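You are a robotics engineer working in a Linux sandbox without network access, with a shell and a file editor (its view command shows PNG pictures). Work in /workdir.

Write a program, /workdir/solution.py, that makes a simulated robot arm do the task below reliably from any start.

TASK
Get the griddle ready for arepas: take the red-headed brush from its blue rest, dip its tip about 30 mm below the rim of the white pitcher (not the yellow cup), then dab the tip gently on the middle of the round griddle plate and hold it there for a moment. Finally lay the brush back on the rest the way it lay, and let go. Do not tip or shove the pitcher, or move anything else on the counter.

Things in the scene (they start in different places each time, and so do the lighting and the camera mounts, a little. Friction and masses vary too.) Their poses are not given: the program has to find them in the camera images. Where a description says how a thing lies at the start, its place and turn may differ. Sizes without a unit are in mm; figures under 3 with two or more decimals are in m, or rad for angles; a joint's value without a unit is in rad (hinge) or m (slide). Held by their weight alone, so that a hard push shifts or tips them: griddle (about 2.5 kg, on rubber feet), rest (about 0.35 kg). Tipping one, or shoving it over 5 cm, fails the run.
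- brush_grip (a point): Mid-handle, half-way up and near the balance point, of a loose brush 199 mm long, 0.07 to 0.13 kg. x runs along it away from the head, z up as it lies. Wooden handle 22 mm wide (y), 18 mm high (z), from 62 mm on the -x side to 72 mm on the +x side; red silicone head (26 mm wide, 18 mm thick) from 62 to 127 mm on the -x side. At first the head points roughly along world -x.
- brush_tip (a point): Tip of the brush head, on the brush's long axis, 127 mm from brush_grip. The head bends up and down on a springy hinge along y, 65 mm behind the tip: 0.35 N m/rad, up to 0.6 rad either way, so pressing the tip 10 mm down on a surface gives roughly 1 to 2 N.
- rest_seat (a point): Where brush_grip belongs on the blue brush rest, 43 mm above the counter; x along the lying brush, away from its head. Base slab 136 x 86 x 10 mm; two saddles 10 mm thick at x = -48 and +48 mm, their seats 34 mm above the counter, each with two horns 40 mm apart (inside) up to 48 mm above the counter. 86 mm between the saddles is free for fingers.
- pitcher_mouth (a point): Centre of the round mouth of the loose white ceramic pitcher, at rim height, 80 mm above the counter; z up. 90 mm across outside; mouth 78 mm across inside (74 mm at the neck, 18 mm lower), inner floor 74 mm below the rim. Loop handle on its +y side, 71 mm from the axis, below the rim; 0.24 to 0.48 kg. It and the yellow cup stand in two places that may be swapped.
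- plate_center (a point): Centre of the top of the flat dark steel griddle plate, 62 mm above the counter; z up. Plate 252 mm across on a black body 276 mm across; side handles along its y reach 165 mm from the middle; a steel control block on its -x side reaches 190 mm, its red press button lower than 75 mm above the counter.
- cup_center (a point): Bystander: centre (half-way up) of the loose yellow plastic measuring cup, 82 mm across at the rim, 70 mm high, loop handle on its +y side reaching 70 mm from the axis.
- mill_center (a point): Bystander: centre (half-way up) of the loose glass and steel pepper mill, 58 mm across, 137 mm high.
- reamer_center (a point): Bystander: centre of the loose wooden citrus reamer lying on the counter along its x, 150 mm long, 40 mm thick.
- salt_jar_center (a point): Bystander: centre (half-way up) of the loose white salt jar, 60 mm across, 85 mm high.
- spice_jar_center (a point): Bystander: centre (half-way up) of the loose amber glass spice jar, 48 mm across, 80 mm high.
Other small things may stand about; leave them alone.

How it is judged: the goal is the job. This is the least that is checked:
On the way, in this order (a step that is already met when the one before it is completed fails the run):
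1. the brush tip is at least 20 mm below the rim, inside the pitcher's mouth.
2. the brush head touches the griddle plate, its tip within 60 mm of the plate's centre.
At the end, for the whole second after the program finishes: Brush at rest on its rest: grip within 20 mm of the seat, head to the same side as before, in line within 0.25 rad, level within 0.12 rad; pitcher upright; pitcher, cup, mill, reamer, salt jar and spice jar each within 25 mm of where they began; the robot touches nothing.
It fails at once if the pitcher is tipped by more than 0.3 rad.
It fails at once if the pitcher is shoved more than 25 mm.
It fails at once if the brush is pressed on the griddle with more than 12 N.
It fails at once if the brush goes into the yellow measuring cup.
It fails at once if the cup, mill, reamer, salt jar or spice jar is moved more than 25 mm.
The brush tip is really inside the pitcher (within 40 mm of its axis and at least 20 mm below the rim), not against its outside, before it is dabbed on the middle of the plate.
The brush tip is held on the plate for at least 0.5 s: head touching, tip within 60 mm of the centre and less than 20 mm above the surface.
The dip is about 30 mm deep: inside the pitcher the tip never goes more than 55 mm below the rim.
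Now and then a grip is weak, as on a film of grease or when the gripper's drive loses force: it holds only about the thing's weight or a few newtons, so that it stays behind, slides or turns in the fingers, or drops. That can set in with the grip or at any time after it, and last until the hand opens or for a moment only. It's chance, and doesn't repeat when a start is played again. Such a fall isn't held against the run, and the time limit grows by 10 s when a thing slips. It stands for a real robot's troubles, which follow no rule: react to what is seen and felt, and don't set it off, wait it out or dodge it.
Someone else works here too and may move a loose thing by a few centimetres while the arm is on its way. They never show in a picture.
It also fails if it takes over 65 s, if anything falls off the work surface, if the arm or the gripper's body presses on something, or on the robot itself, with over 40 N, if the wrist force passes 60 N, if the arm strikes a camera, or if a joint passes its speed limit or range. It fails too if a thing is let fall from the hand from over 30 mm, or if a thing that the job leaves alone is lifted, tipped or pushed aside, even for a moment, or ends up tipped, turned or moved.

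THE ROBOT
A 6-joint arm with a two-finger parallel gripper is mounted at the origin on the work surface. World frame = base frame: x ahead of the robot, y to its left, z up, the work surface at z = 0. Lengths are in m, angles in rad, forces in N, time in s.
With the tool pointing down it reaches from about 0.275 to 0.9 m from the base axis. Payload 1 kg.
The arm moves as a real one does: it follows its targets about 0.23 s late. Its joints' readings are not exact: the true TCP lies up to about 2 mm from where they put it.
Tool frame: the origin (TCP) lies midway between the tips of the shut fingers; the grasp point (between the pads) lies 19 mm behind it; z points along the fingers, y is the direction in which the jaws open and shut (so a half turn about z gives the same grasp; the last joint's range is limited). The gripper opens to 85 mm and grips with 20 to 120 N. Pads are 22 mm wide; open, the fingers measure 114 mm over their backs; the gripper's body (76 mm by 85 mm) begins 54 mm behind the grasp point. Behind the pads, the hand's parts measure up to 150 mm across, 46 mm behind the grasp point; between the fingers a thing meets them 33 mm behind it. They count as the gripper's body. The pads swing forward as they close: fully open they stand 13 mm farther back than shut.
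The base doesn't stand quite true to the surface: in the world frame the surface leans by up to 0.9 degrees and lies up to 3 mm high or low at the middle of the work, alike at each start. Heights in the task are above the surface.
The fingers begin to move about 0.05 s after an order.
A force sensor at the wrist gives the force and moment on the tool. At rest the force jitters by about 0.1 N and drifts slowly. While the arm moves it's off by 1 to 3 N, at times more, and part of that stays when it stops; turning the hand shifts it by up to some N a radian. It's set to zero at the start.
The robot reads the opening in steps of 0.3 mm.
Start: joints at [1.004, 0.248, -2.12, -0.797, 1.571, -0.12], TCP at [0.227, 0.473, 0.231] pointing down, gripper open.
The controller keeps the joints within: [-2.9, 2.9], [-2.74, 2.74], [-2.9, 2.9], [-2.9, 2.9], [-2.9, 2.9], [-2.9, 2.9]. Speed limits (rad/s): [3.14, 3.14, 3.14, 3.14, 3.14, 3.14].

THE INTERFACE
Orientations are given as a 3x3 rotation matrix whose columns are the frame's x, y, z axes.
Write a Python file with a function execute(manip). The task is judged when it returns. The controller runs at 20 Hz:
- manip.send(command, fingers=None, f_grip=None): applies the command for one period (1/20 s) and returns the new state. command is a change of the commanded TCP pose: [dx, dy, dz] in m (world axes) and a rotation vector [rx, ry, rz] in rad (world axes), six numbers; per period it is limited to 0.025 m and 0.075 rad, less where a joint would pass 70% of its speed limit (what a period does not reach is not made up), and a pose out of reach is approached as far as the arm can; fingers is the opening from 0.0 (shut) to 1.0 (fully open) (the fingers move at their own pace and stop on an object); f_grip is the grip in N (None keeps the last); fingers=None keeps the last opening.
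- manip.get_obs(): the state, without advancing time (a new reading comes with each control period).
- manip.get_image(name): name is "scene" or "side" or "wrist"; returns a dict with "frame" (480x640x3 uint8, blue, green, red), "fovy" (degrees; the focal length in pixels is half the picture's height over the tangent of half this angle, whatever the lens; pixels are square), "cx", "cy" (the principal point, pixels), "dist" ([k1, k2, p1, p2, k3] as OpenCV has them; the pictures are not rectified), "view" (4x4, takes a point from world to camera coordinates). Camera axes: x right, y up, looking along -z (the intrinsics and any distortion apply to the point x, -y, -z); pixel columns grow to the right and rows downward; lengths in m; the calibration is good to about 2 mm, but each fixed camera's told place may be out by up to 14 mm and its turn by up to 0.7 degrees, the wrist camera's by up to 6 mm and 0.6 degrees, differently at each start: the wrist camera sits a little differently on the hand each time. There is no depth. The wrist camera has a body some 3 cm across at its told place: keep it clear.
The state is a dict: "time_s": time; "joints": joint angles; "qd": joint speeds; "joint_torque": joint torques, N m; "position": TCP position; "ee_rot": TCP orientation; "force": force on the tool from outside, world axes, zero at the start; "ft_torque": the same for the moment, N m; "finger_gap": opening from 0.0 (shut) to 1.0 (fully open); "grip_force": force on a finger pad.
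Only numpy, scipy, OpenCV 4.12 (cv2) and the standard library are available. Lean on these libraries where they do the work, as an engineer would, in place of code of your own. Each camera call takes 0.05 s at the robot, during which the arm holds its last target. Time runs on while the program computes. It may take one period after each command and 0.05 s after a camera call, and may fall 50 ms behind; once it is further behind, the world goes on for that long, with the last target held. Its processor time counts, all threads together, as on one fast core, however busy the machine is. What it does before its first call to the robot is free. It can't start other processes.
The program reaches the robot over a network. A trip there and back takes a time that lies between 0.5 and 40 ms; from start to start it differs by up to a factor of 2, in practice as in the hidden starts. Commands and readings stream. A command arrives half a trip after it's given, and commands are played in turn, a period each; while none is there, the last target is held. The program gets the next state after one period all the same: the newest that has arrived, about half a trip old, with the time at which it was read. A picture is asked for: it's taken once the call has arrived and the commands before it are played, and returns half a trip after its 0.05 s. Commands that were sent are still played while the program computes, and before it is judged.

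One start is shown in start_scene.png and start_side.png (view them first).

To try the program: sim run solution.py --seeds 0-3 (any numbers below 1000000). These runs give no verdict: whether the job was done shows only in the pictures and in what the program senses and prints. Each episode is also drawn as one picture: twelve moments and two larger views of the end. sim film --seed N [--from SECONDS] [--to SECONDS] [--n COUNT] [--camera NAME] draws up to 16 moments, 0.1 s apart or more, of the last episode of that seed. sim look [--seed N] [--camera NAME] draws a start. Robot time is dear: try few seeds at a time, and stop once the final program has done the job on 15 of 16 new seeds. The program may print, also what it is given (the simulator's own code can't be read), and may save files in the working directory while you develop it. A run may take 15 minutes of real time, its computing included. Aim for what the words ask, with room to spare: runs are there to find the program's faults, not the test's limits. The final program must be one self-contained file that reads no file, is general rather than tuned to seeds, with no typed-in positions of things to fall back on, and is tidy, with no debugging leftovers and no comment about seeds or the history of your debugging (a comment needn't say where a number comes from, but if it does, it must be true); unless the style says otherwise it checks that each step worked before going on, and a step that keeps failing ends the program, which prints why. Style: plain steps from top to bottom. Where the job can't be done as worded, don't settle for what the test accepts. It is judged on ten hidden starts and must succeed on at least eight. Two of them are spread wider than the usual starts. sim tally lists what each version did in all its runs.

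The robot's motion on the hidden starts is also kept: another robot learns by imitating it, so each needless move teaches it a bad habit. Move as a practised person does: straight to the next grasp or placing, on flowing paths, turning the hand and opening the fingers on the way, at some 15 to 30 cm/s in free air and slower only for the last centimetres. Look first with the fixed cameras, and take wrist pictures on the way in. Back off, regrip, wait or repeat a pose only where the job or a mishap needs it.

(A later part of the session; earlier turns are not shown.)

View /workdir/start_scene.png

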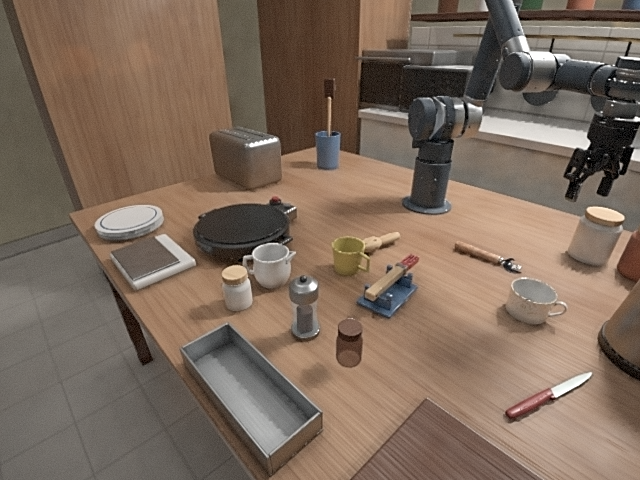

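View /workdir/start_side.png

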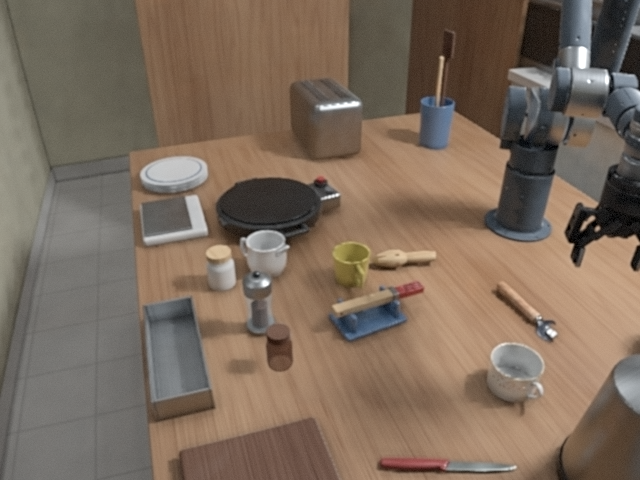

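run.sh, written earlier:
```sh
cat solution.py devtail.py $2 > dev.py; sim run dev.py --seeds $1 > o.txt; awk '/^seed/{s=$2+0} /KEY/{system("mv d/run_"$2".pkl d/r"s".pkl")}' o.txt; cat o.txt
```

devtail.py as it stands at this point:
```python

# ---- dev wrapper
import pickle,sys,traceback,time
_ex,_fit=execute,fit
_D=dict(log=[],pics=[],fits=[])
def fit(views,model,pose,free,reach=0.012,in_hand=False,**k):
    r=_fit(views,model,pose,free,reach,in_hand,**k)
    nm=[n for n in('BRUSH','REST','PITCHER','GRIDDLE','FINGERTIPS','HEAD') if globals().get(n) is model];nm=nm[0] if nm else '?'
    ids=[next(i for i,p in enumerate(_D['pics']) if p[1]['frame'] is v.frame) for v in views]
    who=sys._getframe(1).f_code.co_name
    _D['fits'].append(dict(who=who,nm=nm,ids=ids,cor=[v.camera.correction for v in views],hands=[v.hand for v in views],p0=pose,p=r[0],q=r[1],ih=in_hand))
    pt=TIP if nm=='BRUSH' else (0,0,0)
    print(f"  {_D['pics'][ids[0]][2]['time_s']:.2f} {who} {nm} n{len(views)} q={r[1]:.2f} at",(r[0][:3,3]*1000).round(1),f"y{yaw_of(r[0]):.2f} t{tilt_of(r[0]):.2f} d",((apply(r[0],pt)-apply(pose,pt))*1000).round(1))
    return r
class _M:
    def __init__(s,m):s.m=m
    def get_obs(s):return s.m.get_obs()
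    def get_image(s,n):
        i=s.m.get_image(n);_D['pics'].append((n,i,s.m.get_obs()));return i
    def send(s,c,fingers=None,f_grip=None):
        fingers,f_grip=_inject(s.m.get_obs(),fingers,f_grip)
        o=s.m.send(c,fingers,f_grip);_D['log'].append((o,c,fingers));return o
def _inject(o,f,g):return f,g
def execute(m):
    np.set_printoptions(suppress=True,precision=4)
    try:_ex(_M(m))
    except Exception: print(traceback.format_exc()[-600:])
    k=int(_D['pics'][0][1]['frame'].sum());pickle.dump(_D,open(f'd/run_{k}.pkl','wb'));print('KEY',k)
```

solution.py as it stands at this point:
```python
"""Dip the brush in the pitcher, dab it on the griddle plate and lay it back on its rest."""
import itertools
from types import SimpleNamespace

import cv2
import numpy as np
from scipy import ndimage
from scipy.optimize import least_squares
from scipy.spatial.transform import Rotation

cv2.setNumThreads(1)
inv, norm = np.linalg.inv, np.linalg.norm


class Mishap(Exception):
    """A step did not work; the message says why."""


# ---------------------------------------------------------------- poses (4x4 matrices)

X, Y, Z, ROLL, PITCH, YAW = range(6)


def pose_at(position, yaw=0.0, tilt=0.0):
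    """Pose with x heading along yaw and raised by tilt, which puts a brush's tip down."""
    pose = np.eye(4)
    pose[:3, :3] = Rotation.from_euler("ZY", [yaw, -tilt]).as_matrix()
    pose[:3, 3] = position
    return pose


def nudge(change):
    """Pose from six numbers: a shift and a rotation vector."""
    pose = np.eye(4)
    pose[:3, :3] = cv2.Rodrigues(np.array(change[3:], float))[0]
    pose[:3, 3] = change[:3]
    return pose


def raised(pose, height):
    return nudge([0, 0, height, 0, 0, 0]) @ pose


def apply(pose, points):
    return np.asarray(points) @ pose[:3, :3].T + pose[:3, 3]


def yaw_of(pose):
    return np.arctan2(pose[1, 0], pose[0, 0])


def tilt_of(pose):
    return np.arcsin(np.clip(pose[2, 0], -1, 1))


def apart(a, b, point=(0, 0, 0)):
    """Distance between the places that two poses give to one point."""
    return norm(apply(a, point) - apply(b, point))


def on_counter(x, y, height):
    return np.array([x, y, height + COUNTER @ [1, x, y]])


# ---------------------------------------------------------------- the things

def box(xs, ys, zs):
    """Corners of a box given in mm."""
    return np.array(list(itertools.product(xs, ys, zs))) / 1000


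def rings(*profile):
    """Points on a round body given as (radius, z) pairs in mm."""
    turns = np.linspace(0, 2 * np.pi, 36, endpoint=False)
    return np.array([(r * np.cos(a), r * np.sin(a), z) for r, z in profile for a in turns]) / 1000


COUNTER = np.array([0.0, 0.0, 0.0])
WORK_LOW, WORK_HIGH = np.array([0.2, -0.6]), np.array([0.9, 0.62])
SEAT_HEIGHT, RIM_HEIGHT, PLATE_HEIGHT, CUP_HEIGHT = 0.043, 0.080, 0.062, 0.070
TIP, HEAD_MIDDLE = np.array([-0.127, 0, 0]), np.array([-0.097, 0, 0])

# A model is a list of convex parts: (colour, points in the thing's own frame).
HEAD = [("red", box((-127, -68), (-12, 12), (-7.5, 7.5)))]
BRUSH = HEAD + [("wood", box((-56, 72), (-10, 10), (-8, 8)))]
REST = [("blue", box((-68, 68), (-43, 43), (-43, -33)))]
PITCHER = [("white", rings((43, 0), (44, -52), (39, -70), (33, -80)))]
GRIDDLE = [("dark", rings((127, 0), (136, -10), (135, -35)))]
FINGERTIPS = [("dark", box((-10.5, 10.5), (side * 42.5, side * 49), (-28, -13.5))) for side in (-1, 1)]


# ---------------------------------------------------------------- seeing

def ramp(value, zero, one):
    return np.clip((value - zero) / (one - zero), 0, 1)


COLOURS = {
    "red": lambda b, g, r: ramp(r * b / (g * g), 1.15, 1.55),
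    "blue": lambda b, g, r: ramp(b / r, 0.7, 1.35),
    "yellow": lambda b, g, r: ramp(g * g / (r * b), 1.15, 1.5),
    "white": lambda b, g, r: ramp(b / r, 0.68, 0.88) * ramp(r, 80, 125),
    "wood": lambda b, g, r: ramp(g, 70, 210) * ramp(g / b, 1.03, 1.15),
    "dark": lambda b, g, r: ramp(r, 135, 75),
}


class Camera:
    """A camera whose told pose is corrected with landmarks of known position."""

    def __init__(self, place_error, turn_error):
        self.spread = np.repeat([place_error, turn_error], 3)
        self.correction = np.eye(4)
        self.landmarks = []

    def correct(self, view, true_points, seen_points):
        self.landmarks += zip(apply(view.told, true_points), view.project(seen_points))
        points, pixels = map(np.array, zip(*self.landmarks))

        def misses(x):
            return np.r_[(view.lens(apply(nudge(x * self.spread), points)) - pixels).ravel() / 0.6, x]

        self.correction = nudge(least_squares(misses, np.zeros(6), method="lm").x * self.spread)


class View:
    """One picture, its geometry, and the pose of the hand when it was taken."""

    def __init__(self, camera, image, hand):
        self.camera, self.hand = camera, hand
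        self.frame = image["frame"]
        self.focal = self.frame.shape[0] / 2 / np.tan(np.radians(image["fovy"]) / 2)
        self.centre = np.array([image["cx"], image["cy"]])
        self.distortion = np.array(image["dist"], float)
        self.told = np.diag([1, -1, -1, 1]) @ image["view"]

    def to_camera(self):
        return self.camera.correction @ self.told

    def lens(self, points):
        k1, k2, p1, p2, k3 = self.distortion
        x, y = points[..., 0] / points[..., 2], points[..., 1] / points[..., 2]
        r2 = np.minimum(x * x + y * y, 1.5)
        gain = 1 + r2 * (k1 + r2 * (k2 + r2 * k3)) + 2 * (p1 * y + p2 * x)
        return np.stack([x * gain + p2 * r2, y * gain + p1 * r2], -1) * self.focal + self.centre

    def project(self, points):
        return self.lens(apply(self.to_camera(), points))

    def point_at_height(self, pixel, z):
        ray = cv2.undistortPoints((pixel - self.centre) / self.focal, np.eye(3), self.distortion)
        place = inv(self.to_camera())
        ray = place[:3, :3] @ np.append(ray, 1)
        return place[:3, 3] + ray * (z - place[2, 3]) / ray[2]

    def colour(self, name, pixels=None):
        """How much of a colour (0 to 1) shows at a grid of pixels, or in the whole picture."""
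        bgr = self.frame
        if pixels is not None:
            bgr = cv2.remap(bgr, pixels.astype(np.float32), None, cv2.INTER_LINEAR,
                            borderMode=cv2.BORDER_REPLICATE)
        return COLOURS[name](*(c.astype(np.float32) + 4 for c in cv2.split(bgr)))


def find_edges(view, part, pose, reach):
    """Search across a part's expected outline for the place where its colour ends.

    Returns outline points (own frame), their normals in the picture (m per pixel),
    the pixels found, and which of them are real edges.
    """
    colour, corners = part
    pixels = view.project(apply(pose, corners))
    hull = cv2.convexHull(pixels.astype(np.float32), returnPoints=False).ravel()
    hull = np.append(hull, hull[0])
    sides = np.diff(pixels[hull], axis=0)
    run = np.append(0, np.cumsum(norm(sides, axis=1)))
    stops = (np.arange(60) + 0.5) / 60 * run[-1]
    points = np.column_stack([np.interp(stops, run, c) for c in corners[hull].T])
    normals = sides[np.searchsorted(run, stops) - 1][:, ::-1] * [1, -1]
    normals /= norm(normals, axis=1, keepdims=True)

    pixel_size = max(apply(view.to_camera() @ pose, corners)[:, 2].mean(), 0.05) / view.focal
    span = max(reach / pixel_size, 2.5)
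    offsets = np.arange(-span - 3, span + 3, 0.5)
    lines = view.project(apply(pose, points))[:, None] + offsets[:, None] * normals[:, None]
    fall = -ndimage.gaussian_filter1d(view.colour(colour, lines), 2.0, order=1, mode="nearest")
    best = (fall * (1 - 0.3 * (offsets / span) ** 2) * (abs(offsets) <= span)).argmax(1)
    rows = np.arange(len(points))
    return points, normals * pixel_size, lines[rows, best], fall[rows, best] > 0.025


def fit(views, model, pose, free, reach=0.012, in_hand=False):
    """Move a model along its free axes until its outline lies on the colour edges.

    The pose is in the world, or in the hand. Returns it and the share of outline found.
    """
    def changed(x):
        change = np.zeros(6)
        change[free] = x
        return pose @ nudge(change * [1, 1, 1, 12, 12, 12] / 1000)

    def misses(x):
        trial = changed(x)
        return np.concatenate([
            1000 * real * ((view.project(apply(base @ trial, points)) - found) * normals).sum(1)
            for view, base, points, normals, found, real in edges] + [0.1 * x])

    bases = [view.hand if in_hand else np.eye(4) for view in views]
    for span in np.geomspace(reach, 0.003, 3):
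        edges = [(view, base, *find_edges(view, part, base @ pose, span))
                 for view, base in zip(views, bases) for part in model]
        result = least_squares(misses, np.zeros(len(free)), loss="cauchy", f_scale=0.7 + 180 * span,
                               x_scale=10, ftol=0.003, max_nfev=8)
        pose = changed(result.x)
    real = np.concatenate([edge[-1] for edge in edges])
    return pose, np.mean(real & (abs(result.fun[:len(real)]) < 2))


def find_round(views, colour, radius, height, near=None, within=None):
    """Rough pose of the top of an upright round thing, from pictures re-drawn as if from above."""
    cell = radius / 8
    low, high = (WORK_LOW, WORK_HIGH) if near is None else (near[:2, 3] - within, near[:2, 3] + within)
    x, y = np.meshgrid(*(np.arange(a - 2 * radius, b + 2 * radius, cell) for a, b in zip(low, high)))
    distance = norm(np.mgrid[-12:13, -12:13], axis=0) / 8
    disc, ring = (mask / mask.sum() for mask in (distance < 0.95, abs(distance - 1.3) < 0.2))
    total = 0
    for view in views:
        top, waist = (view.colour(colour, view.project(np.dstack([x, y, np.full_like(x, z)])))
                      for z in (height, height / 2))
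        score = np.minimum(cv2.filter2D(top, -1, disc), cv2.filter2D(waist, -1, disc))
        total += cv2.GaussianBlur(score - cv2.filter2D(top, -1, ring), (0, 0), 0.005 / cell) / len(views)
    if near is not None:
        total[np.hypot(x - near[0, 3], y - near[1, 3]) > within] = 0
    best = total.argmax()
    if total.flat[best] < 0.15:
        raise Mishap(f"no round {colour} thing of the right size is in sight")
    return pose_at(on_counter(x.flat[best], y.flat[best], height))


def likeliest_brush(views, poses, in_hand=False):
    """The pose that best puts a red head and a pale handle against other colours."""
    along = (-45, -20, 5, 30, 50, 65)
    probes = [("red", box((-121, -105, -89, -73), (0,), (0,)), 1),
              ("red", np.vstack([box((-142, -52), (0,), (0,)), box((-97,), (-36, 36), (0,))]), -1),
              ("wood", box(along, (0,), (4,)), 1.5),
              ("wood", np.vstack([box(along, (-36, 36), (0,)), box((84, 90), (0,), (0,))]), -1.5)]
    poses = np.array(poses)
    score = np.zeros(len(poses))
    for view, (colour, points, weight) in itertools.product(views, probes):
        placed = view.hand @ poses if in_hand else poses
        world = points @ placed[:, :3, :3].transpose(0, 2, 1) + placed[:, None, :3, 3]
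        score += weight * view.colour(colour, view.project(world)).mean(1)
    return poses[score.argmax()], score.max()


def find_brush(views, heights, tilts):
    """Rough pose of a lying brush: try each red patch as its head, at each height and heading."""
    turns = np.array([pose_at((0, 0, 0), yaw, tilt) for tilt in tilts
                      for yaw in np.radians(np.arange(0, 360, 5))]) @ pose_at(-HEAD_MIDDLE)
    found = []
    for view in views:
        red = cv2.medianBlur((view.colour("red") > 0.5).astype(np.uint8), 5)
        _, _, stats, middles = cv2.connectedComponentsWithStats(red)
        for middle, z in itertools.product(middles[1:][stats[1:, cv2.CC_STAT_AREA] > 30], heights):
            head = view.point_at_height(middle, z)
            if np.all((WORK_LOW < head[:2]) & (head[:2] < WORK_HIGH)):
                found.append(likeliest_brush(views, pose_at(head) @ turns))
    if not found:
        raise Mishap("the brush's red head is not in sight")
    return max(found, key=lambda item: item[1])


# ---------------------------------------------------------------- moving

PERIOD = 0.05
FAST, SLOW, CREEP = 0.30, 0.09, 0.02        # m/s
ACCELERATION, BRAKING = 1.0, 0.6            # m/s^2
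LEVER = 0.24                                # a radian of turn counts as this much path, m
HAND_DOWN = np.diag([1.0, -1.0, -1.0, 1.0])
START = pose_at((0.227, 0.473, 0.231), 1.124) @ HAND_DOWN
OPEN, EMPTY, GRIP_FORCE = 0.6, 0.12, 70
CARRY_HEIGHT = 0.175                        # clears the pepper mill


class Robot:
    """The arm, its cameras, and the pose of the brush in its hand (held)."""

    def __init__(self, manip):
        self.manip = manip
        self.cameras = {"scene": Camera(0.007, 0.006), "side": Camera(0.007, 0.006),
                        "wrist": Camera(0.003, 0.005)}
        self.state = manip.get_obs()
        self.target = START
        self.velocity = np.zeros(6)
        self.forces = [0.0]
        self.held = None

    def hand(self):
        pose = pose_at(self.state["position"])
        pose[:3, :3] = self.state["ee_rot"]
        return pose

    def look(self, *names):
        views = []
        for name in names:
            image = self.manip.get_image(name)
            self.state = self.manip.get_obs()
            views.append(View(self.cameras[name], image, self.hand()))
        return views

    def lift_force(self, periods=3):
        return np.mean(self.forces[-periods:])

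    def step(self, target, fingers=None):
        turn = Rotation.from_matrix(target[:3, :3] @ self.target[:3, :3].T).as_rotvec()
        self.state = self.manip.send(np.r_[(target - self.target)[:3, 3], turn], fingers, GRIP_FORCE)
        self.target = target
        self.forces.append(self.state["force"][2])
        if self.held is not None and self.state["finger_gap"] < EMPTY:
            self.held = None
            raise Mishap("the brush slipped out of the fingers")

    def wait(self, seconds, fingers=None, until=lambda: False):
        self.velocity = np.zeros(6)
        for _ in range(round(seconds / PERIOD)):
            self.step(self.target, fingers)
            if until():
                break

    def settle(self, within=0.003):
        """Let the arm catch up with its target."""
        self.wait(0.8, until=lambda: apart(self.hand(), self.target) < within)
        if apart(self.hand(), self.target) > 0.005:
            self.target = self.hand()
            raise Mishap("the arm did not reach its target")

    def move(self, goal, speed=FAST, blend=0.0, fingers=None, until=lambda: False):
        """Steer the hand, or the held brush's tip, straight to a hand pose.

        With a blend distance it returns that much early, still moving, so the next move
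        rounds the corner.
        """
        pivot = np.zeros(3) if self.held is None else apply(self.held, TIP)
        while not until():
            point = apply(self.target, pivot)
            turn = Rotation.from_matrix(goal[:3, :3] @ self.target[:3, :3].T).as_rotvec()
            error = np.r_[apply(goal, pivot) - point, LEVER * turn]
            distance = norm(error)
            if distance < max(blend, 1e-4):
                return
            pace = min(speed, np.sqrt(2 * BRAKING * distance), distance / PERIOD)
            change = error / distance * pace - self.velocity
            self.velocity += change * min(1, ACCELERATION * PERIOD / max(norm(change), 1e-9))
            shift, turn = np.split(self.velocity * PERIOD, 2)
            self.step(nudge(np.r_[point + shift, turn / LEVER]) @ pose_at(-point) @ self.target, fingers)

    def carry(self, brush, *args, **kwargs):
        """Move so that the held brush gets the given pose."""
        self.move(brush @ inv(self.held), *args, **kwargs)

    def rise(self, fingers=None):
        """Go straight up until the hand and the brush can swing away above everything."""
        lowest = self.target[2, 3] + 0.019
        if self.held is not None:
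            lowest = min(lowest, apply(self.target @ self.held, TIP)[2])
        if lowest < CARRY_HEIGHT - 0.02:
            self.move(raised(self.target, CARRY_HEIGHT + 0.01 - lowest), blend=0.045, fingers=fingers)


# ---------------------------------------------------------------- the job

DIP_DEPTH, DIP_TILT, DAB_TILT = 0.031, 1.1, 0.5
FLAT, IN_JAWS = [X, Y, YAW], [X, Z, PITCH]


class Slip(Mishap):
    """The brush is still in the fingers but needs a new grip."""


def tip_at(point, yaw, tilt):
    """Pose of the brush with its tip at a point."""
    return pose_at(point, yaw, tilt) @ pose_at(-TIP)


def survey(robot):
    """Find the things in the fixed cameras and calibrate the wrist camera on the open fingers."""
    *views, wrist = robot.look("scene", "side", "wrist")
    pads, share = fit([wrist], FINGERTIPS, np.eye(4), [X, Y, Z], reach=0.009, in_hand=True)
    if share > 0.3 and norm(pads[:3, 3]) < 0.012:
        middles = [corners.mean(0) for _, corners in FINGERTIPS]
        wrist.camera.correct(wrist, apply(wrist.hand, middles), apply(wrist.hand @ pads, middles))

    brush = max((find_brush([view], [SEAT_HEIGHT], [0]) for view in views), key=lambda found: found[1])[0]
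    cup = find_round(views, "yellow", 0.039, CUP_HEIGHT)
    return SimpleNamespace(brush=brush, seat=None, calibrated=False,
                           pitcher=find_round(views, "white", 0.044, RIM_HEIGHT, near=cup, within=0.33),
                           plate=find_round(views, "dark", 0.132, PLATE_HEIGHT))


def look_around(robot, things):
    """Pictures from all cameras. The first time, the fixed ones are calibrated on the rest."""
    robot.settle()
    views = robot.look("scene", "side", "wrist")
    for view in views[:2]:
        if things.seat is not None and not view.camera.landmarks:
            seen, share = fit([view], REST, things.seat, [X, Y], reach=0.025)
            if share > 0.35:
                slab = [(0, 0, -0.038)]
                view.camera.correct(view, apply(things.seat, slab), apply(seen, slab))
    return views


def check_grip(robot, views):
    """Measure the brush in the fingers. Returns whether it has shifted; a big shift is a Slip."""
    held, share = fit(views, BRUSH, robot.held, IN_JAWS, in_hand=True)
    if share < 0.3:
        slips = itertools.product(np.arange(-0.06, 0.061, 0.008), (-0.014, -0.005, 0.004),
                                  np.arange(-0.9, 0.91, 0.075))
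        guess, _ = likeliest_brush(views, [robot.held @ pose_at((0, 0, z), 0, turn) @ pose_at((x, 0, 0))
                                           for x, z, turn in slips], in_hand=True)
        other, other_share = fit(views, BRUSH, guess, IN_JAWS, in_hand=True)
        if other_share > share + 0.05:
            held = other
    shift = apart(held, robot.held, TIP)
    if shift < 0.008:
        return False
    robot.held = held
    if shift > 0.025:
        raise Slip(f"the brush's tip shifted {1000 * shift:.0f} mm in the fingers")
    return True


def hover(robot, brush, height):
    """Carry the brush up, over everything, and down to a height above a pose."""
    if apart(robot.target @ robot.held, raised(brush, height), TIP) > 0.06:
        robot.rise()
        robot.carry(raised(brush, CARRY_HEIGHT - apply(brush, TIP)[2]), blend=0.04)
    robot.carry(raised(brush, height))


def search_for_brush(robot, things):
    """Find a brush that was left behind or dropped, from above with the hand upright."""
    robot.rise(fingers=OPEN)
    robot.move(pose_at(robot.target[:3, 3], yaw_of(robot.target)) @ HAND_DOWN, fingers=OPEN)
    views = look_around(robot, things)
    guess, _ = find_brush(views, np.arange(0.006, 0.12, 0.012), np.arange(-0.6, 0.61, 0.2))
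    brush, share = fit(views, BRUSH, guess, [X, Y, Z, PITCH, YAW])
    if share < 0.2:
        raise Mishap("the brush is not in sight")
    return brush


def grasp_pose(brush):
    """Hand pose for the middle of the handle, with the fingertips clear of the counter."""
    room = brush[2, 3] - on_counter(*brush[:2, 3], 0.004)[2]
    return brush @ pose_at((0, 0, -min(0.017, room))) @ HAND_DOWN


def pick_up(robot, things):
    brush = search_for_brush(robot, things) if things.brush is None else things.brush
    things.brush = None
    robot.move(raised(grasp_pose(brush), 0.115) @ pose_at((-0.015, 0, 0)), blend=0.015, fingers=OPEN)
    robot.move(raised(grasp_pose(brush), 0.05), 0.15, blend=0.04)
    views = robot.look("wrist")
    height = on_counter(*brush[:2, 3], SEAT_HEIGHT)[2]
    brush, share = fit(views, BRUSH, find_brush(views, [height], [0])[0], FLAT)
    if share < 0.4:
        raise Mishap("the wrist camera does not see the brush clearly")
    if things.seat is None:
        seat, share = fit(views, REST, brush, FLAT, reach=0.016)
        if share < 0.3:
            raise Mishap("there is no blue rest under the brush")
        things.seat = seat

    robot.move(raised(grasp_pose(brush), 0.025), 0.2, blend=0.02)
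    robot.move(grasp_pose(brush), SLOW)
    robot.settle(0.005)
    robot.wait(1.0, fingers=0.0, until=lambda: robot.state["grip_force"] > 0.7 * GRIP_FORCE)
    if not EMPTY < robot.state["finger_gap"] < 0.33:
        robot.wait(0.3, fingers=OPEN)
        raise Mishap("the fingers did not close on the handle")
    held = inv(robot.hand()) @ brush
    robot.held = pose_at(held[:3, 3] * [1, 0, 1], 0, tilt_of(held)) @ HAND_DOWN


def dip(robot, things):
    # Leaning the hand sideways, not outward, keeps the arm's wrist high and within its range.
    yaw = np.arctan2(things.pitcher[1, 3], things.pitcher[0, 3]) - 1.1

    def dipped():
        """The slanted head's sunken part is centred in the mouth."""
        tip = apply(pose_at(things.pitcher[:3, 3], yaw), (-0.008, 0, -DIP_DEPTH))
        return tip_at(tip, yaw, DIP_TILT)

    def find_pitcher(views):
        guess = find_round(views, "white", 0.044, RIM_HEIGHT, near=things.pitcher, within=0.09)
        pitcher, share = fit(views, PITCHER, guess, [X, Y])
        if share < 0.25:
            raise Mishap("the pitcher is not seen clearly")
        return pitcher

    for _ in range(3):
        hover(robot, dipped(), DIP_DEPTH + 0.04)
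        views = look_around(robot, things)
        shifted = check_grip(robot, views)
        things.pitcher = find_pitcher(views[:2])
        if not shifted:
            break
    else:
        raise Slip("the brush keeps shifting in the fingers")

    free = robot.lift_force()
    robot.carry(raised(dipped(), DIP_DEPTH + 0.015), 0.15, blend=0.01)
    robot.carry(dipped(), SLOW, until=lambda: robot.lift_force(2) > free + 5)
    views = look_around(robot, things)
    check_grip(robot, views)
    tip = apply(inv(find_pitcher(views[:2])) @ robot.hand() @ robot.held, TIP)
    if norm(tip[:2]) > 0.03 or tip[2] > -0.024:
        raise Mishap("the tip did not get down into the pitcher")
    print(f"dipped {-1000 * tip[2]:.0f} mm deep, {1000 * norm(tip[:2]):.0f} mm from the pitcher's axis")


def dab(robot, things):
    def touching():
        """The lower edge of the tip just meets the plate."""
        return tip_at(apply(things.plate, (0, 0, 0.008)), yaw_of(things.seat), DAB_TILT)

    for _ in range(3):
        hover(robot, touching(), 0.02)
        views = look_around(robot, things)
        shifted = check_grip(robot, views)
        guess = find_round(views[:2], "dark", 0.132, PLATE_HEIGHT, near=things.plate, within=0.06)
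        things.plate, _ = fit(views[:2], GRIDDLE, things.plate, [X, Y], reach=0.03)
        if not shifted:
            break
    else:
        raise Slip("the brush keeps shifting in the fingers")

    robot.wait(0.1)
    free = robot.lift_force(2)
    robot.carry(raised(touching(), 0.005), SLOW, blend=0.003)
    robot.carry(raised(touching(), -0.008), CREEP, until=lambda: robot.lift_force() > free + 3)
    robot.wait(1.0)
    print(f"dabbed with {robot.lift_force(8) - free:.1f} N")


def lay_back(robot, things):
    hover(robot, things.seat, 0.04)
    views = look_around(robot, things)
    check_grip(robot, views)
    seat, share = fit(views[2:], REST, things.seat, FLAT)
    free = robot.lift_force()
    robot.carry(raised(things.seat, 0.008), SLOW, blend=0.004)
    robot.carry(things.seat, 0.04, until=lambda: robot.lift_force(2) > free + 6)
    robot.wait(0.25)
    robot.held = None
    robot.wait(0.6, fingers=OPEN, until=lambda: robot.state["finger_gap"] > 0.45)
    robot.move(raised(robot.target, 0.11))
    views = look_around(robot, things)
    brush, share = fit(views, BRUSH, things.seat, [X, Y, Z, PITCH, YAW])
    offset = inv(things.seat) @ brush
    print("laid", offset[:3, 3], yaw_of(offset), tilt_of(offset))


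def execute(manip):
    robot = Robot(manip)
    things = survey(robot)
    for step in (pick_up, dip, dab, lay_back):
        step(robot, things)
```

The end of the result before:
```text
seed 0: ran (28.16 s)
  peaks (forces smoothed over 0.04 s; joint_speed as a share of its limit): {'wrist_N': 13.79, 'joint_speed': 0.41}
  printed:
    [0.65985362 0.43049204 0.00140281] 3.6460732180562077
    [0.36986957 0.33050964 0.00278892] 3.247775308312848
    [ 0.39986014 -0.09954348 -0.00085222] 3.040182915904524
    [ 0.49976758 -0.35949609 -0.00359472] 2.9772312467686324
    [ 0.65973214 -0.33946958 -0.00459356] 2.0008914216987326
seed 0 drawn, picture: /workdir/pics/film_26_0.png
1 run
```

```bash
cd /workdir; python3 - <<'E'
s=open('solution.py').read()
s=s[:s.index('# ---------------------------------------------------------------- moving')]
s=s.replace('COUNTER = np.array([0.0, 0.0, 0.0])','COUNTER = np.array([0.0033, -0.0075, 0.0082])   # z = a + b x + c y, measured by touch')
s=s.replace('def find_round(','''def track(views, model, pose, free, least, name):
    """Fit a thing that may have been moved by a few centimetres since it was last seen."""
    fits = [fit(views, model, pose, free, 0.016)]
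    if fits[0][1] < 0.6:
        for angle in np.arange(6) * np.pi / 3:
            start = pose @ pose_at((0.03 * np.cos(angle), 0.03 * np.sin(angle), 0))
            other, share = fit(views, model, start, free, 0.016)
            fits.append((other, share - 0.03))
    pose, share = max(fits, key=lambda item: item[1])
    if share < least:
        raise Mishap(f"the {name} is not seen clearly")
    return pose


def handle_end_offset(wrist, held, reach):
    """How far along the held brush its handle's end is from where it should be, or None."""
    along, across = np.meshgrid(np.arange(-reach, reach, 0.0003), np.linspace(-0.007, 0.007, 20))
    top = np.dstack([along + 0.072, across, np.full_like(along, 0.008)])
    strip = wrist.sample(wrist.project(apply(wrist.hand @ held, top)))
    lab = cv2.cvtColor(strip, cv2.COLOR_BGR2Lab) * [1.0, 3.0, 3.0]
    edge = np.median(norm(ndimage.gaussian_filter(lab, (1, 1.5, 0), order=(0, 1, 0)), axis=2), axis=0)
    return along[0, edge.argmax()] if edge.max() > 2.5 else None


def find_round(''')
s=s.replace('''    def colour(self, name, pixels=None):''','''    def sample(self, pixels):
        return cv2.remap(self.frame, pixels.astype(np.float32), None, cv2.INTER_LINEAR,
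                         borderMode=cv2.BORDER_REPLICATE)

    def colour(self, name, pixels=None):''').replace('''        bgr = self.frame
        if pixels is not None:
            bgr = cv2.remap(bgr, pixels.astype(np.float32), None, cv2.INTER_LINEAR,
                            borderMode=cv2.BORDER_REPLICATE)
''','''        bgr = self.frame if pixels is None else self.sample(pixels)
''')
s+='''def find_held_brush(views, held):
    """Pose in the hand of a brush that may have slid or turned between the pads."""
    slips = itertools.product(np.arange(-0.064, 0.065, 0.008), (-0.016, -0.004), np.arange(-0.9, 0.91, 0.1))
    guess, _ = likeliest_brush(views[:2], [nudge([0, 0, z, 0, turn, 0]) @ nudge([x, 0, 0, np.pi, 0, 0])
                                           for x, z, turn in slips], in_hand=True)
    held, _ = max((fit(views, BRUSH, start, IN_JAWS, in_hand=True) for start in (held, guess)),
                  key=lambda item: item[1])
    return held @ pose_at((handle_end_offset(views[2], held, 0.008) or 0, 0, 0))


# ---------------------------------------------------------------- moving

PERIOD = 0.05
FAST, NEAR, SLOW, CREEP = 0.30, 0.15, 0.08, 0.022   # m/s
ACCELERATION, BRAKING = 1.0, 0.6                    # m/s^2
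LEVER = 0.22                                        # a radian of turn counts as this much path, m
HAND_DOWN = np.diag([1.0, -1.0, -1.0, 1.0])
START = pose_at((0.227, 0.473, 0.231), 1.124) @ HAND_DOWN
OPEN, EMPTY, GRIP_FORCE = 0.65, 0.12, 70
CARRY_HEIGHT = 0.175                                # clears the pepper mill


def turn_between(a, b):
    return Rotation.from_matrix(b[:3, :3] @ a[:3, :3].T).as_rotvec()


class Robot:
    """The arm, its cameras, and the pose of the brush in its hand (held)."""

    def __init__(self, manip):
        self.manip = manip
        self.cameras = {"scene": Camera(0.007, 0.006), "side": Camera(0.007, 0.006),
                        "wrist": Camera(0.003, 0.005)}
        self.state = manip.get_obs()
        self.target = START
        self.velocity = np.zeros(6)
        self.forces = [0.0]
        self.held = None
        self.slips = []

    def hand(self):
        pose = pose_at(self.state["position"])
        pose[:3, :3] = self.state["ee_rot"]
        return pose

    def look(self, *names):
        """Take pictures. Each is one period older than the reading that follows it."""
        views = []
        for name in names:
            self.state = self.manip.get_obs()
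            before, asked = self.hand(), self.state["time_s"]
            image = self.manip.get_image(name)
            self.state = self.manip.get_obs()
            hand = self.hand()
            back = PERIOD / max(self.state["time_s"] - asked, PERIOD)
            hand[:3, 3] += back * (before - hand)[:3, 3]
            hand[:3, :3] = Rotation.from_rotvec(back * turn_between(hand, before)).as_matrix() @ hand[:3, :3]
            views.append(View(self.cameras[name], image, hand))
        self.forces = [self.state["force"][2]]
        return views

    def upward_force(self, periods=3):
        return np.median(self.forces[-periods:])

    def grip_is_bad(self):
        return self.held is not None and (len(self.slips) > 1 or sum(self.slips) > 0.025
                                          or self.state["grip_force"] < 0.25 * GRIP_FORCE)

    def step(self, target, fingers=None):
        command = np.r_[(target - self.target)[:3, 3], turn_between(self.target, target)]
        self.state = self.manip.send(command, fingers, GRIP_FORCE)
        self.target = target
        self.forces.append(self.state["force"][2])
        if self.held is not None and self.state["finger_gap"] < EMPTY:
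            self.held = None
            raise Mishap("the brush slipped out of the fingers")

    def wait(self, seconds, fingers=None, until=lambda: False):
        self.velocity = np.zeros(6)
        for _ in range(round(seconds / PERIOD)):
            self.step(self.target, fingers)
            if until():
                break

    def move(self, goal, speed=FAST, blend=0.0, fingers=None, until=lambda: False):
        """Steer the hand, or the held brush's tip, straight to a hand pose.

        With a blend distance it returns that much early, still moving, so the next move
        rounds the corner. Returns False if the until condition cut it short.
        """
        pivot = np.zeros(3) if self.held is None else apply(self.held, TIP)
        while not until():
            point = apply(self.target, pivot)
            error = np.r_[apply(goal, pivot) - point, LEVER * turn_between(self.target, goal)]
            distance = norm(error)
            if distance < max(blend, 1e-4):
                return True
            pace = min(speed, np.sqrt(2 * BRAKING * distance), distance / PERIOD)
            change = error / distance * pace - self.velocity
            self.velocity += change * min(1, ACCELERATION * PERIOD / max(norm(change), 1e-9))
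            shift, turn = np.split(self.velocity * PERIOD, 2)
            self.step(nudge(np.r_[point + shift, turn / LEVER]) @ pose_at(-point) @ self.target, fingers)
        return False

    def lower(self, goal, speed, blend=0.0):
        """Move down. On meeting something, take back the target's lead and return False."""
        free = self.upward_force()
        if self.move(goal, speed, blend, until=lambda: self.upward_force(1) > free + 5):
            return True
        self.velocity = np.zeros(6)
        self.step(raised(self.target, np.clip((self.hand() - self.target)[2, 3], 0, 0.025)))
        return False

    def rise(self, fingers=None):
        """Go straight up until the hand and the brush can swing away above everything."""
        height = self.target[2, 3] + 0.017
        if self.held is not None:
            height = min(height, apply(self.target @ self.held, TIP)[2])
        if height < CARRY_HEIGHT - 0.035:
            self.move(raised(self.target, CARRY_HEIGHT + 0.015 - height), blend=0.045, fingers=fingers)

    def holding(self, brush, height=0.0):
        """Hand pose that puts the held brush at a height above a pose."""
        return raised(brush, height) @ inv(self.held)

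    def carry_above(self, brush, height):
        """Carry the brush up, over everything, and down to a height above a pose."""
        if apart(self.target @ self.held, raised(brush, height), TIP) > 0.03:
            self.rise()
            self.move(self.holding(brush, CARRY_HEIGHT - apply(brush, TIP)[2]), blend=0.04)
        self.move(self.holding(brush, height))


# ---------------------------------------------------------------- looking at the job

DIP_DEPTH, DIP_TILT, DAB_TILT = 0.031, 1.1, 0.5


def survey(robot):
    """Find the things in the fixed cameras and calibrate the wrist camera on the open fingers."""
    *views, wrist = robot.look("scene", "side", "wrist")
    pads, share = fit([wrist], FINGERTIPS, np.eye(4), [X, Y, Z], reach=0.009, in_hand=True)
    if share > 0.3 and norm(pads[:3, 3]) < 0.012:
        middles = [corners.mean(0) for _, corners in FINGERTIPS]
        wrist.camera.correct(wrist, apply(wrist.hand, middles), apply(wrist.hand @ pads, middles))

    brush, _ = max((find_brush([view], [SEAT_HEIGHT], [0]) for view in views), key=lambda item: item[1])
    cup = find_round(views, "yellow", 0.039, CUP_HEIGHT)
    return SimpleNamespace(brush=pose_at(on_counter(*brush[:2, 3], SEAT_HEIGHT), yaw_of(brush)),
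                           pitcher=find_round(views, "white", 0.044, RIM_HEIGHT, near=cup, within=0.36),
                           plate=find_round(views, "dark", 0.132, PLATE_HEIGHT),
                           seat=None, first_views=views)


def look_around(robot, things):
    """Pictures from all cameras. The first time, the fixed ones are calibrated on the rest."""
    wrist, *fixed = robot.look("wrist", "scene", "side")
    for view in fixed:
        if things.seat is not None and not view.camera.landmarks:
            seen, share = fit([view], REST, things.seat, [X, Y], reach=0.025)
            if share > 0.35:
                slab = [(0, 0, -0.038)]
                view.camera.correct(view, apply(things.seat, slab), apply(seen, slab))
    return [*fixed, wrist]


def calibrate_on_brush(robot, views):
    """Correct the fixed cameras on the held brush, so that they place things truly around it."""
    for view in views:
        seen, share = fit([view], BRUSH, robot.held, [X, Y, Z], in_hand=True)
        if share > 0.3:
            view.camera.correct(view, apply(view.hand @ robot.held, [HEAD_MIDDLE]),
                                apply(view.hand @ seen, [HEAD_MIDDLE]))


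def brush_has_shifted(robot, views):
    """Check the brush in the fingers, and measure it anew if it has slid or turned."""
    seen, share = fit(views[:2], BRUSH, robot.held, IN_JAWS, in_hand=True)
    if (share > 0.25 and apart(seen, robot.held, TIP) < 0.013
            and handle_end_offset(views[2], robot.held, 0.004) is not None):
        return False
    seen = find_held_brush(views, robot.held)
    slide, _, swing = apply(inv(robot.held) @ seen, TIP) - TIP
    if abs(slide) < 0.004 and abs(swing) < 0.013:
        return False
    robot.held = seen
    robot.slips.append(np.hypot(slide, swing))
    print(f"the brush's tip has shifted {1000 * robot.slips[-1]:.0f} mm in the hand")
    return True


def arrive_above(robot, things, brush, height):
    """Bring the brush above a pose in a grip that holds. Returns the fixed cameras' views."""
    while not robot.grip_is_bad():
        robot.carry_above(brush, height)
        views = look_around(robot, things)
        if not brush_has_shifted(robot, views) and not robot.grip_is_bad():
            return views[:2]
    raise Mishap("the grip does not hold the brush")


def search_for_brush(robot, things):
    """Find a brush that was left behind or dropped, looking down from higher up if need be."""
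    robot.rise(fingers=OPEN)
    x, y, z = robot.target[:3, 3]
    for height in (max(z, 0.16), 0.32):
        robot.move(pose_at((x, y, height), np.arctan2(y, x)) @ HAND_DOWN, fingers=OPEN)
        views = look_around(robot, things)
        guess, _ = find_brush(views, np.arange(0.008, 0.12, 0.012), np.arange(-0.6, 0.81, 0.2))
        brush, share = fit(views, BRUSH, guess, [X, Y, Z, PITCH, YAW])
        if share > 0.3:
            return brush
    raise Mishap("the brush is not in sight")


# ---------------------------------------------------------------- the steps

def tip_at(point, yaw, tilt):
    """Pose of the brush with its tip at a point."""
    return pose_at(point, yaw, tilt) @ pose_at(-TIP)


def bearing_of(pose):
    return np.arctan2(pose[1, 3], pose[0, 3])


def grasp_pose(brush):
    """Hand pose for the middle of the handle, with the fingertips clear of what it lies on."""
    hand = pose_at(brush[:3, 3], yaw_of(brush), np.clip(tilt_of(brush), -0.4, 0.4)) @ pose_at((0, 0, -0.017))
    hand[2, 3] = max(hand[2, 3], on_counter(*brush[:2, 3], 0.003)[2])
    return hand @ HAND_DOWN


def pick_up(robot, things):
    brush = search_for_brush(robot, things) if things.brush is None else things.brush
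    things.brush = None
    twist = abs(yaw_of(pose_at((0, 0, 0), -bearing_of(brush)) @ brush))
    if twist > 2.7:
        raise Mishap("the brush points a way that the hand cannot turn to")

    # Measure the brush and the rest with the wrist camera on the way in.
    robot.move(raised(grasp_pose(brush), 0.125) @ pose_at((-0.015, 0, 0)), blend=0.02, fingers=OPEN)
    robot.move(raised(grasp_pose(brush), 0.05), NEAR, blend=0.045)
    views = robot.look("wrist")
    guess, _ = find_brush(views, [apply(brush, HEAD_MIDDLE)[2]], [tilt_of(brush)])
    brush, share = fit(views, BRUSH, guess, FLAT)
    if share < 0.35:
        raise Mishap("the wrist camera does not see the brush clearly")
    on_rest = things.seat is None or apart(brush, things.seat) < 0.03
    if on_rest:
        things.seat = track(views, REST, pose_at(on_counter(*brush[:2, 3], SEAT_HEIGHT), yaw_of(brush)),
                            FLAT, 0.25, "rest")

    # Just above the handle, follow the rest if it has been moved meanwhile.
    robot.move(raised(grasp_pose(brush), 0.028), NEAR, blend=0.004)
    if on_rest:
        seat = track(robot.look("wrist"), REST, things.seat, FLAT, 0.2, "rest")
        if apart(seat, things.seat) > 0.006:
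            brush, things.seat = seat @ inv(things.seat) @ brush, seat
            robot.move(raised(grasp_pose(brush), 0.032), NEAR)
    if not robot.lower(grasp_pose(brush), SLOW if on_rest else CREEP):
        if on_rest:
            raise Mishap("the fingers came down on something")
        robot.move(raised(robot.target, 0.006))

    robot.wait(1.0, fingers=0.0, until=lambda: robot.state["grip_force"] > 0.7 * GRIP_FORCE)
    if not EMPTY < robot.state["finger_gap"] < 0.33:
        robot.wait(0.3, fingers=OPEN)
        raise Mishap("the fingers did not close on the handle")
    held = inv(robot.hand()) @ brush
    robot.held, robot.slips = pose_at(held[:3, 3] * [1, 0, 1], 0, tilt_of(held)) @ HAND_DOWN, []
    if twist > 1.5:
        robot.rise()
        robot.move(pose_at((*brush[:2, 3], CARRY_HEIGHT), bearing_of(brush)) @ HAND_DOWN, blend=0.1)


def dip(robot, things):
    # Leaning the hand sideways, not outward, keeps the arm's wrist high and within its range.
    yaw = bearing_of(things.pitcher) - 1.1

    def dipped():
        """The sunken part of the slanted head is centred in the mouth."""
        return tip_at(apply(pose_at(things.pitcher[:3, 3], yaw), (-0.008, 0, -DIP_DEPTH)), yaw, DIP_TILT)

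    def pitcher_has_moved(views):
        before = things.pitcher
        things.pitcher = track(views, PITCHER, before, [X, Y], 0.22, "pitcher")
        return apart(before, things.pitcher) > 0.007

    views = arrive_above(robot, things, dipped(), DIP_DEPTH + 0.055)
    calibrate_on_brush(robot, views)
    pitcher_has_moved(views)
    for _ in range(3):
        robot.move(robot.holding(dipped(), DIP_DEPTH + 0.01), NEAR, blend=0.002)
        if not pitcher_has_moved(robot.look("scene", "side")):
            break
    robot.lower(robot.holding(dipped()), SLOW)

    views = look_around(robot, things)
    pitcher_has_moved(views[:2])
    tip = apply(inv(things.pitcher) @ robot.hand() @ robot.held, TIP)
    if brush_has_shifted(robot, views) or norm(tip[:2]) > 0.03 or tip[2] > -0.025:
        raise Mishap("the tip is not surely down in the pitcher")
    print(f"dipped {-1000 * tip[2]:.0f} mm deep, {1000 * norm(tip[:2]):.0f} mm from the pitcher's axis")


def dab(robot, things):
    def touching():
        """The lower edge of the tip just meets the middle of the plate."""
        return tip_at(apply(things.plate, (0, 0, 0.008)), min(yaw_of(things.seat), 0), DAB_TILT)

    things.plate = track(things.first_views, GRIDDLE, things.plate, [X, Y], 0.1, "griddle")
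    views = arrive_above(robot, things, touching(), 0.03)
    things.plate = track(views, GRIDDLE, things.plate, [X, Y], 0.1, "griddle")

    # Creep down until the bending head is felt, then hold.
    robot.move(robot.holding(touching(), 0.004), SLOW, blend=0.003)
    robot.lower(robot.holding(touching(), -0.002), CREEP, blend=0.001)
    free = robot.upward_force(7)
    robot.move(robot.holding(touching(), -0.016), CREEP, until=lambda: robot.upward_force() > free + 0.7)
    robot.wait(0.9)
    force = robot.upward_force(6) - free
    if force < 0.4:
        raise Mishap("the plate was not felt under the tip")

    things.plate = track(robot.look("scene", "side"), GRIDDLE, things.plate, [X, Y], 0.1, "griddle")
    miss = norm(apply(inv(things.plate) @ robot.hand() @ robot.held, TIP)[:2])
    if miss > 0.04:
        raise Mishap("the tip is not on the middle of the plate")
    print(f"dabbed with {force:.1f} N, {1000 * miss:.0f} mm from the plate's centre")


def lay_back(robot, things):
    def lying():
        """On the seat, as nearly as the hand and the saddles allow after a slip."""
        turn = tilt_of(robot.held)
        tilt = np.clip(turn, -0.45, 0.45) - turn
        fingers = inv(robot.held)[0, 3]
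        back = np.clip(np.clip(fingers, -0.025, 0.025) - fingers, -0.015, 0.015)
        return things.seat @ pose_at((back, 0, 0.053 * abs(np.tan(tilt))), 0, tilt)

    robot.carry_above(lying(), 0.06)
    views = look_around(robot, things)
    brush_has_shifted(robot, views)
    things.seat = track(views, REST, things.seat, FLAT, 0.2, "rest")
    for _ in range(3):
        robot.move(robot.holding(lying(), 0.016), NEAR, blend=0.002)
        before, things.seat = things.seat, track(robot.look("wrist"), REST, things.seat, FLAT, 0.15, "rest")
        if apart(before, things.seat) < 0.005:
            break
    robot.lower(robot.holding(lying()), 0.035)
    robot.wait(0.15)
    robot.held = None
    robot.wait(0.6, fingers=OPEN, until=lambda: robot.state["finger_gap"] > 0.45)
    robot.move(raised(robot.target, 0.11))

    views = look_around(robot, things)
    things.seat = track(views, REST, things.seat, FLAT, 0.2, "rest")
    brush, share = fit(views, BRUSH, things.seat, [X, Y, Z, PITCH, YAW], reach=0.016)
    offset = inv(things.seat) @ brush
    if share < 0.35 or norm(offset[:3, 3]) > 0.013 or abs(yaw_of(offset)) > 0.18 or abs(tilt_of(offset)) > 0.08:
        raise Mishap("the brush does not lie properly on its rest")
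    things.brush = pose_at(on_counter(*brush[:2, 3], SEAT_HEIGHT), yaw_of(brush))
    print(f"laid the brush {1000 * norm(offset[:3, 3]):.0f} mm from its seat")


def with_brush(step, robot, things):
    """Do a step with the brush well in hand, taking it (again) first where that is needed."""
    for _ in range(4):
        try:
            if robot.grip_is_bad() and step is not lay_back:
                lay_back(robot, things)
            if robot.held is None:
                pick_up(robot, things)
            return step(robot, things)
        except Mishap as mishap:
            reason = f"{step.__name__}: {mishap}"
            print(reason)
    raise Mishap(f"a step keeps failing ({reason})")


def execute(manip):
    robot = Robot(manip)
    try:
        things = survey(robot)
        with_brush(dip, robot, things)
        with_brush(dab, robot, things)
        with_brush(lay_back, robot, things)
    except Mishap as mishap:
        print(f"stopped: {mishap}")
'''
s=s.replace("X, Y, Z, ROLL, PITCH, YAW = range(6)\n","X, Y, Z, ROLL, PITCH, YAW = range(6)\nFLAT, IN_JAWS = [X, Y, YAW], [X, Z, PITCH]\n")
open('solution.py','w').write(s)
d=open('devtail.py').read()
d=d.replace("    who=sys._getframe(1).f_code.co_name\n","    who=sys._getframe(1).f_code.co_name\n    if who=='track':return r\n")
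d=d.replace("class _M:","""_tr=track
def track(views,model,pose,free,least,name):
    p=_tr(views,model,pose,free,least,name);q=_fit(views,model,p,free,.003)[1]
    nm=[n for n in('REST','PITCHER','GRIDDLE') if globals()[n] is model][0]
    ids=[next(i for i,x in enumerate(_D['pics']) if x[1]['frame'] is v.frame) for v in views]
    _D['fits'].append(dict(who='track',nm=nm,ids=ids,cor=[v.camera.correction for v in views],hands=[v.hand for v in views],p0=pose,p=p,q=q,ih=False))
    print(f"  {_D['pics'][ids[0]][2]['time_s']:.2f} track {nm} n{len(views)} q={q:.2f}",(p[:2,3]*1000).round(1),f"y{yaw_of(p):.2f} d",((p-pose)[:2,3]*1000).round(1))
    return p
class _M:""")
open('devtail.py','w').write(d)
E
bash run.sh 3-5
```

```text
seed 3: ran (20.05 s, 0.54 s of it while the program computed)
  peaks (forces smoothed over 0.04 s; joint_speed as a share of its limit): {'wrist_N': 2.99, 'joint_speed': 0.42}; upsets: ['griddle was moved 25 mm at 9.8 s']
  printed:
      0.19 survey FINGERTIPS n1 q=0.62 at [-1.7  1.2 -3.9] y0.00 t0.00 d [-1.7  1.2 -3.9]
      2.67 pick_up BRUSH n1 q=0.78 at [659.7 244.3  43.4] y-0.25 t0.00 d [ 1.3 -0.9  0. ]
      2.67 track REST n1 q=0.80 [658.6 243.1] y-0.22 d [-1.1 -1.3]
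      3.19 track REST n1 q=0.72 [658.6 242.5] y-0.21 d [ 0.1 -0.6]
      6.47 look_around REST n1 q=0.62 at [659.9 247.8  43.4] y-0.22 t0.00 d [1.4 4.8 0. ]
      6.54 look_around REST n1 q=0.70 at [657.7 241.   43.4] y-0.22 t0.00 d [-0.9 -2.1  0. ]
      6.47 brush_has_shifted BRUSH n2 q=0.38 at [ -1.2   0.  -12. ] y0.00 t0.01 d [-0.7  0.   2. ]
      6.47 calibrate_on_brush BRUSH n1 q=0.74 at [ -3.3   0.9 -11. ] y0.00 t0.00 d [-2.8  0.9  3.9]
      6.54 calibrate_on_brush BRUSH n1 q=0.82 at [  2.6  -8.8 -25.5] y0.00 t0.00 d [  3.1  -8.8 -10.7]
      6.47 track PITCHER n2 q=0.78 [415.8  47.3] y0.00 d [-1.2 -1. ]
      7.17 track PITCHER n2 q=0.74 [416.1  47.7] y0.00 d [0.4 0.5]
      7.92 track PITCHER n2 q=0.69 [416.   47.7] y0.00 d [-0.2 -0. ]
      7.92 brush_has_shifted BRUSH n2 q=0.67 at [ -0.6   0.  -14. ] y0.00 t-0.00 d [-0.1  0.   1.7]
    dipped 27 mm deep, 9 mm from the pitcher's axis
      0.06 track GRIDDLE n2 q=0.28 [ 547.8 -317.9] y0.00 d [  1.3 -14.9]
      10.89 brush_has_shifted BRUSH n2 q=0.61 at [  2.2   0.  -17.7] y0.00 t0.01 d [ 2.7  0.  -4.4]
      10.89 track GRIDDLE n2 q=0.37 [ 530.8 -310.3] y0.00 d [-17.    7.6]
      13.13 track GRIDDLE n2 q=0.39 [ 530.2 -310.1] y0.00 d [-0.6  0.1]
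    dabbed with 1.2 N, 1 mm from the plate's centre
      16.43 brush_has_shifted BRUSH n2 q=0.76 at [  0.9   0.  -12.2] y0.00 t-0.00 d [1.4 0.  3.1]
      16.43 track REST n3 q=0.71 [659.  243.5] y-0.21 d [0.4 0.5]
      16.91 track REST n1 q=0.58 [658.9 243.4] y-0.22 d [-0.1 -0.1]
      18.61 track REST n3 q=0.62 [658.3 242.6] y-0.21 d [-0.6 -0.8]
      18.61 lay_back BRUSH n3 q=0.85 at [659.9 244.4  42.2] y-0.21 t0.01 d [ 1.7  2.2 -3.1]
    laid the brush 3 mm from its seat
    KEY 99069615
seed 4: ran (18.77 s, 0.87 s of it while the program computed)
  peaks (forces smoothed over 0.04 s; joint_speed as a share of its limit): {'wrist_N': 4.37, 'joint_speed': 0.36}
  printed:
      0.18 survey FINGERTIPS n1 q=0.60 at [-4.   1.   2.3] y0.00 t0.00 d [-4.   1.   2.3]
      2.07 pick_up BRUSH n1 q=0.78 at [555.9 279.7  44.5] y0.49 t0.00 d [-0.4  0.5  0. ]
      2.07 track REST n1 q=0.72 [552.  280.6] y0.48 d [-3.9  0.9]
      2.63 track REST n1 q=0.47 [553.2 279.4] y0.48 d [ 1.2 -1.1]
      6.07 look_around REST n1 q=0.72 at [533.7 272.7  44.4] y0.48 t0.00 d [-18.3  -7.9   0. ]
      6.12 look_around REST n1 q=0.63 at [553.  277.8  44.4] y0.48 t0.00 d [ 1.  -2.8  0. ]
      6.07 brush_has_shifted BRUSH n2 q=0.61 at [-8.2  0.  -6.8] y0.00 t0.00 d [-7.3  0.   8. ]
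      6.07 calibrate_on_brush BRUSH n1 q=0.85 at [-6.6  3.  -7.8] y0.00 t0.00 d [-5.8  3.   6.9]
      6.12 calibrate_on_brush BRUSH n1 q=0.87 at [-10.6   0.8  -3.8] y0.00 t0.00 d [-9.8  0.8 10.9]
      6.07 track PITCHER n2 q=0.73 [428.   39.8] y0.00 d [ -8.5 -11. ]
      6.75 track PITCHER n2 q=0.68 [428.5  40.6] y0.00 d [0.5 0.9]
      7.48 track PITCHER n2 q=0.65 [428.4  40.5] y0.00 d [-0.1 -0.1]
      7.48 brush_has_shifted BRUSH n2 q=0.70 at [ -3.2   0.  -12.9] y0.00 t-0.00 d [-2.4  0.   2.5]
    dipped 26 mm deep, 9 mm from the pitcher's axis
      0.06 track GRIDDLE n2 q=0.50 [ 577.7 -183.8] y0.00 d [-18.3 -29.3]
      10.26 brush_has_shifted BRUSH n2 q=0.55 at [ -5.5   0.  -14.4] y0.00 t0.01 d [-4.5  0.  -1. ]
      10.26 track GRIDDLE n2 q=0.44 [ 577.  -184.1] y0.00 d [-0.7 -0.3]
      12.05 track GRIDDLE n2 q=0.47 [ 576.7 -185.2] y0.00 d [-0.3 -1.1]
    dabbed with 1.1 N, 2 mm from the plate's centre
      14.89 brush_has_shifted BRUSH n2 q=0.46 at [ -5.8   0.  -12. ] y0.00 t-0.01 d [-4.9  0.   4.4]
      14.89 track REST n3 q=0.58 [549.9 280.3] y0.47 d [-2.1 -0.3]
      15.49 track REST n1 q=0.40 [552.4 281.5] y0.46 d [2.5 1.2]
      17.22 track REST n3 q=0.56 [550.4 279.5] y0.49 d [-2.  -1.9]
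      17.22 lay_back BRUSH n3 q=0.72 at [551.2 281.9  42.3] y0.47 t0.02 d [-0.4  4.7 -4.8]
    laid the brush 3 mm from its seat
    KEY 102291452
seed 5: ran (19.81 s, 0.54 s of it while the program computed)
  peaks (forces smoothed over 0.04 s; joint_speed as a share of its limit): {'wrist_N': 3.66, 'joint_speed': 0.35}
  printed:
      0.18 survey FINGERTIPS n1 q=0.68 at [4.  2.3 0.5] y0.00 t0.00 d [4.  2.3 0.5]
      2.11 pick_up BRUSH n1 q=0.78 at [554.6 423.6  45.6] y-0.11 t0.00 d [0.7 0.  0. ]
      2.11 track REST n1 q=0.77 [553.8 421.7] y-0.11 d [-0.8 -1.9]
      2.62 track REST n1 q=0.68 [553.7 421.6] y-0.11 d [-0.1 -0.1]
      6.40 look_around REST n1 q=0.77 at [553.7 418.   45.6] y-0.11 t0.00 d [-0.1 -3.6  0. ]
      6.47 look_around REST n1 q=0.70 at [555.9 422.2  45.6] y-0.11 t0.00 d [2.1 0.5 0. ]
      6.40 brush_has_shifted BRUSH n2 q=0.45 at [ 1.2  0.  -8. ] y0.00 t0.00 d [1.6 0.  6.3]
      6.40 calibrate_on_brush BRUSH n1 q=0.50 at [  7.3 -13.1 -15.6] y0.00 t0.00 d [  7.7 -13.1  -1.3]
      6.47 calibrate_on_brush BRUSH n1 q=0.53 at [ 10.5 -59.5 -90.5] y0.00 t0.00 d [ 10.9 -59.5 -76.2]
      6.40 track PITCHER n2 q=0.89 [568.4   3.5] y0.00 d [-7.3  2.3]
      7.09 track PITCHER n2 q=0.92 [568.8   4.3] y0.00 d [0.4 0.8]
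      7.83 track PITCHER n2 q=0.84 [568.6   4.1] y0.00 d [-0.2 -0.2]
      7.83 brush_has_shifted BRUSH n2 q=0.77 at [  1.5   0.  -13.8] y0.00 t0.01 d [1.9 0.  0.1]
    dipped 26 mm deep, 9 mm from the pitcher's axis
      0.06 track GRIDDLE n2 q=0.47 [ 547.9 -290.2] y0.00 d [-15.1 -20.2]
      10.71 brush_has_shifted BRUSH n2 q=0.46 at [ -1.    0.  -14.7] y0.00 t-0.00 d [-0.6  0.  -0.1]
      10.71 track GRIDDLE n2 q=0.40 [ 548.  -289.7] y0.00 d [0.1 0.5]
      12.45 track GRIDDLE n2 q=0.42 [ 547.8 -290.5] y0.00 d [-0.1 -0.8]
    dabbed with 0.8 N, 1 mm from the plate's centre
      16.19 brush_has_shifted BRUSH n2 q=0.53 at [ -1.    0.  -13.5] y0.00 t-0.01 d [-0.6  0.   2.4]
      16.19 track REST n3 q=0.66 [553.2 421.9] y-0.12 d [-0.6  0.3]
      16.68 track REST n1 q=0.47 [554. 423.] y-0.12 d [0.8 1.1]
      18.37 track REST n3 q=0.63 [553.3 421.3] y-0.11 d [-0.7 -1.7]
      18.37 lay_back BRUSH n3 q=0.71 at [553.5 422.7  45.9] y-0.12 t0.00 d [0.4 3.1 0.1]
    laid the brush 1 mm from its seat
    KEY 99042153
seed 3 drawn, picture: /workdir/pics/film_29_3.png
seed 4 drawn, picture: /workdir/pics/film_29_4.png
seed 5 drawn, picture: /workdir/pics/film_29_5.png
3 run
```

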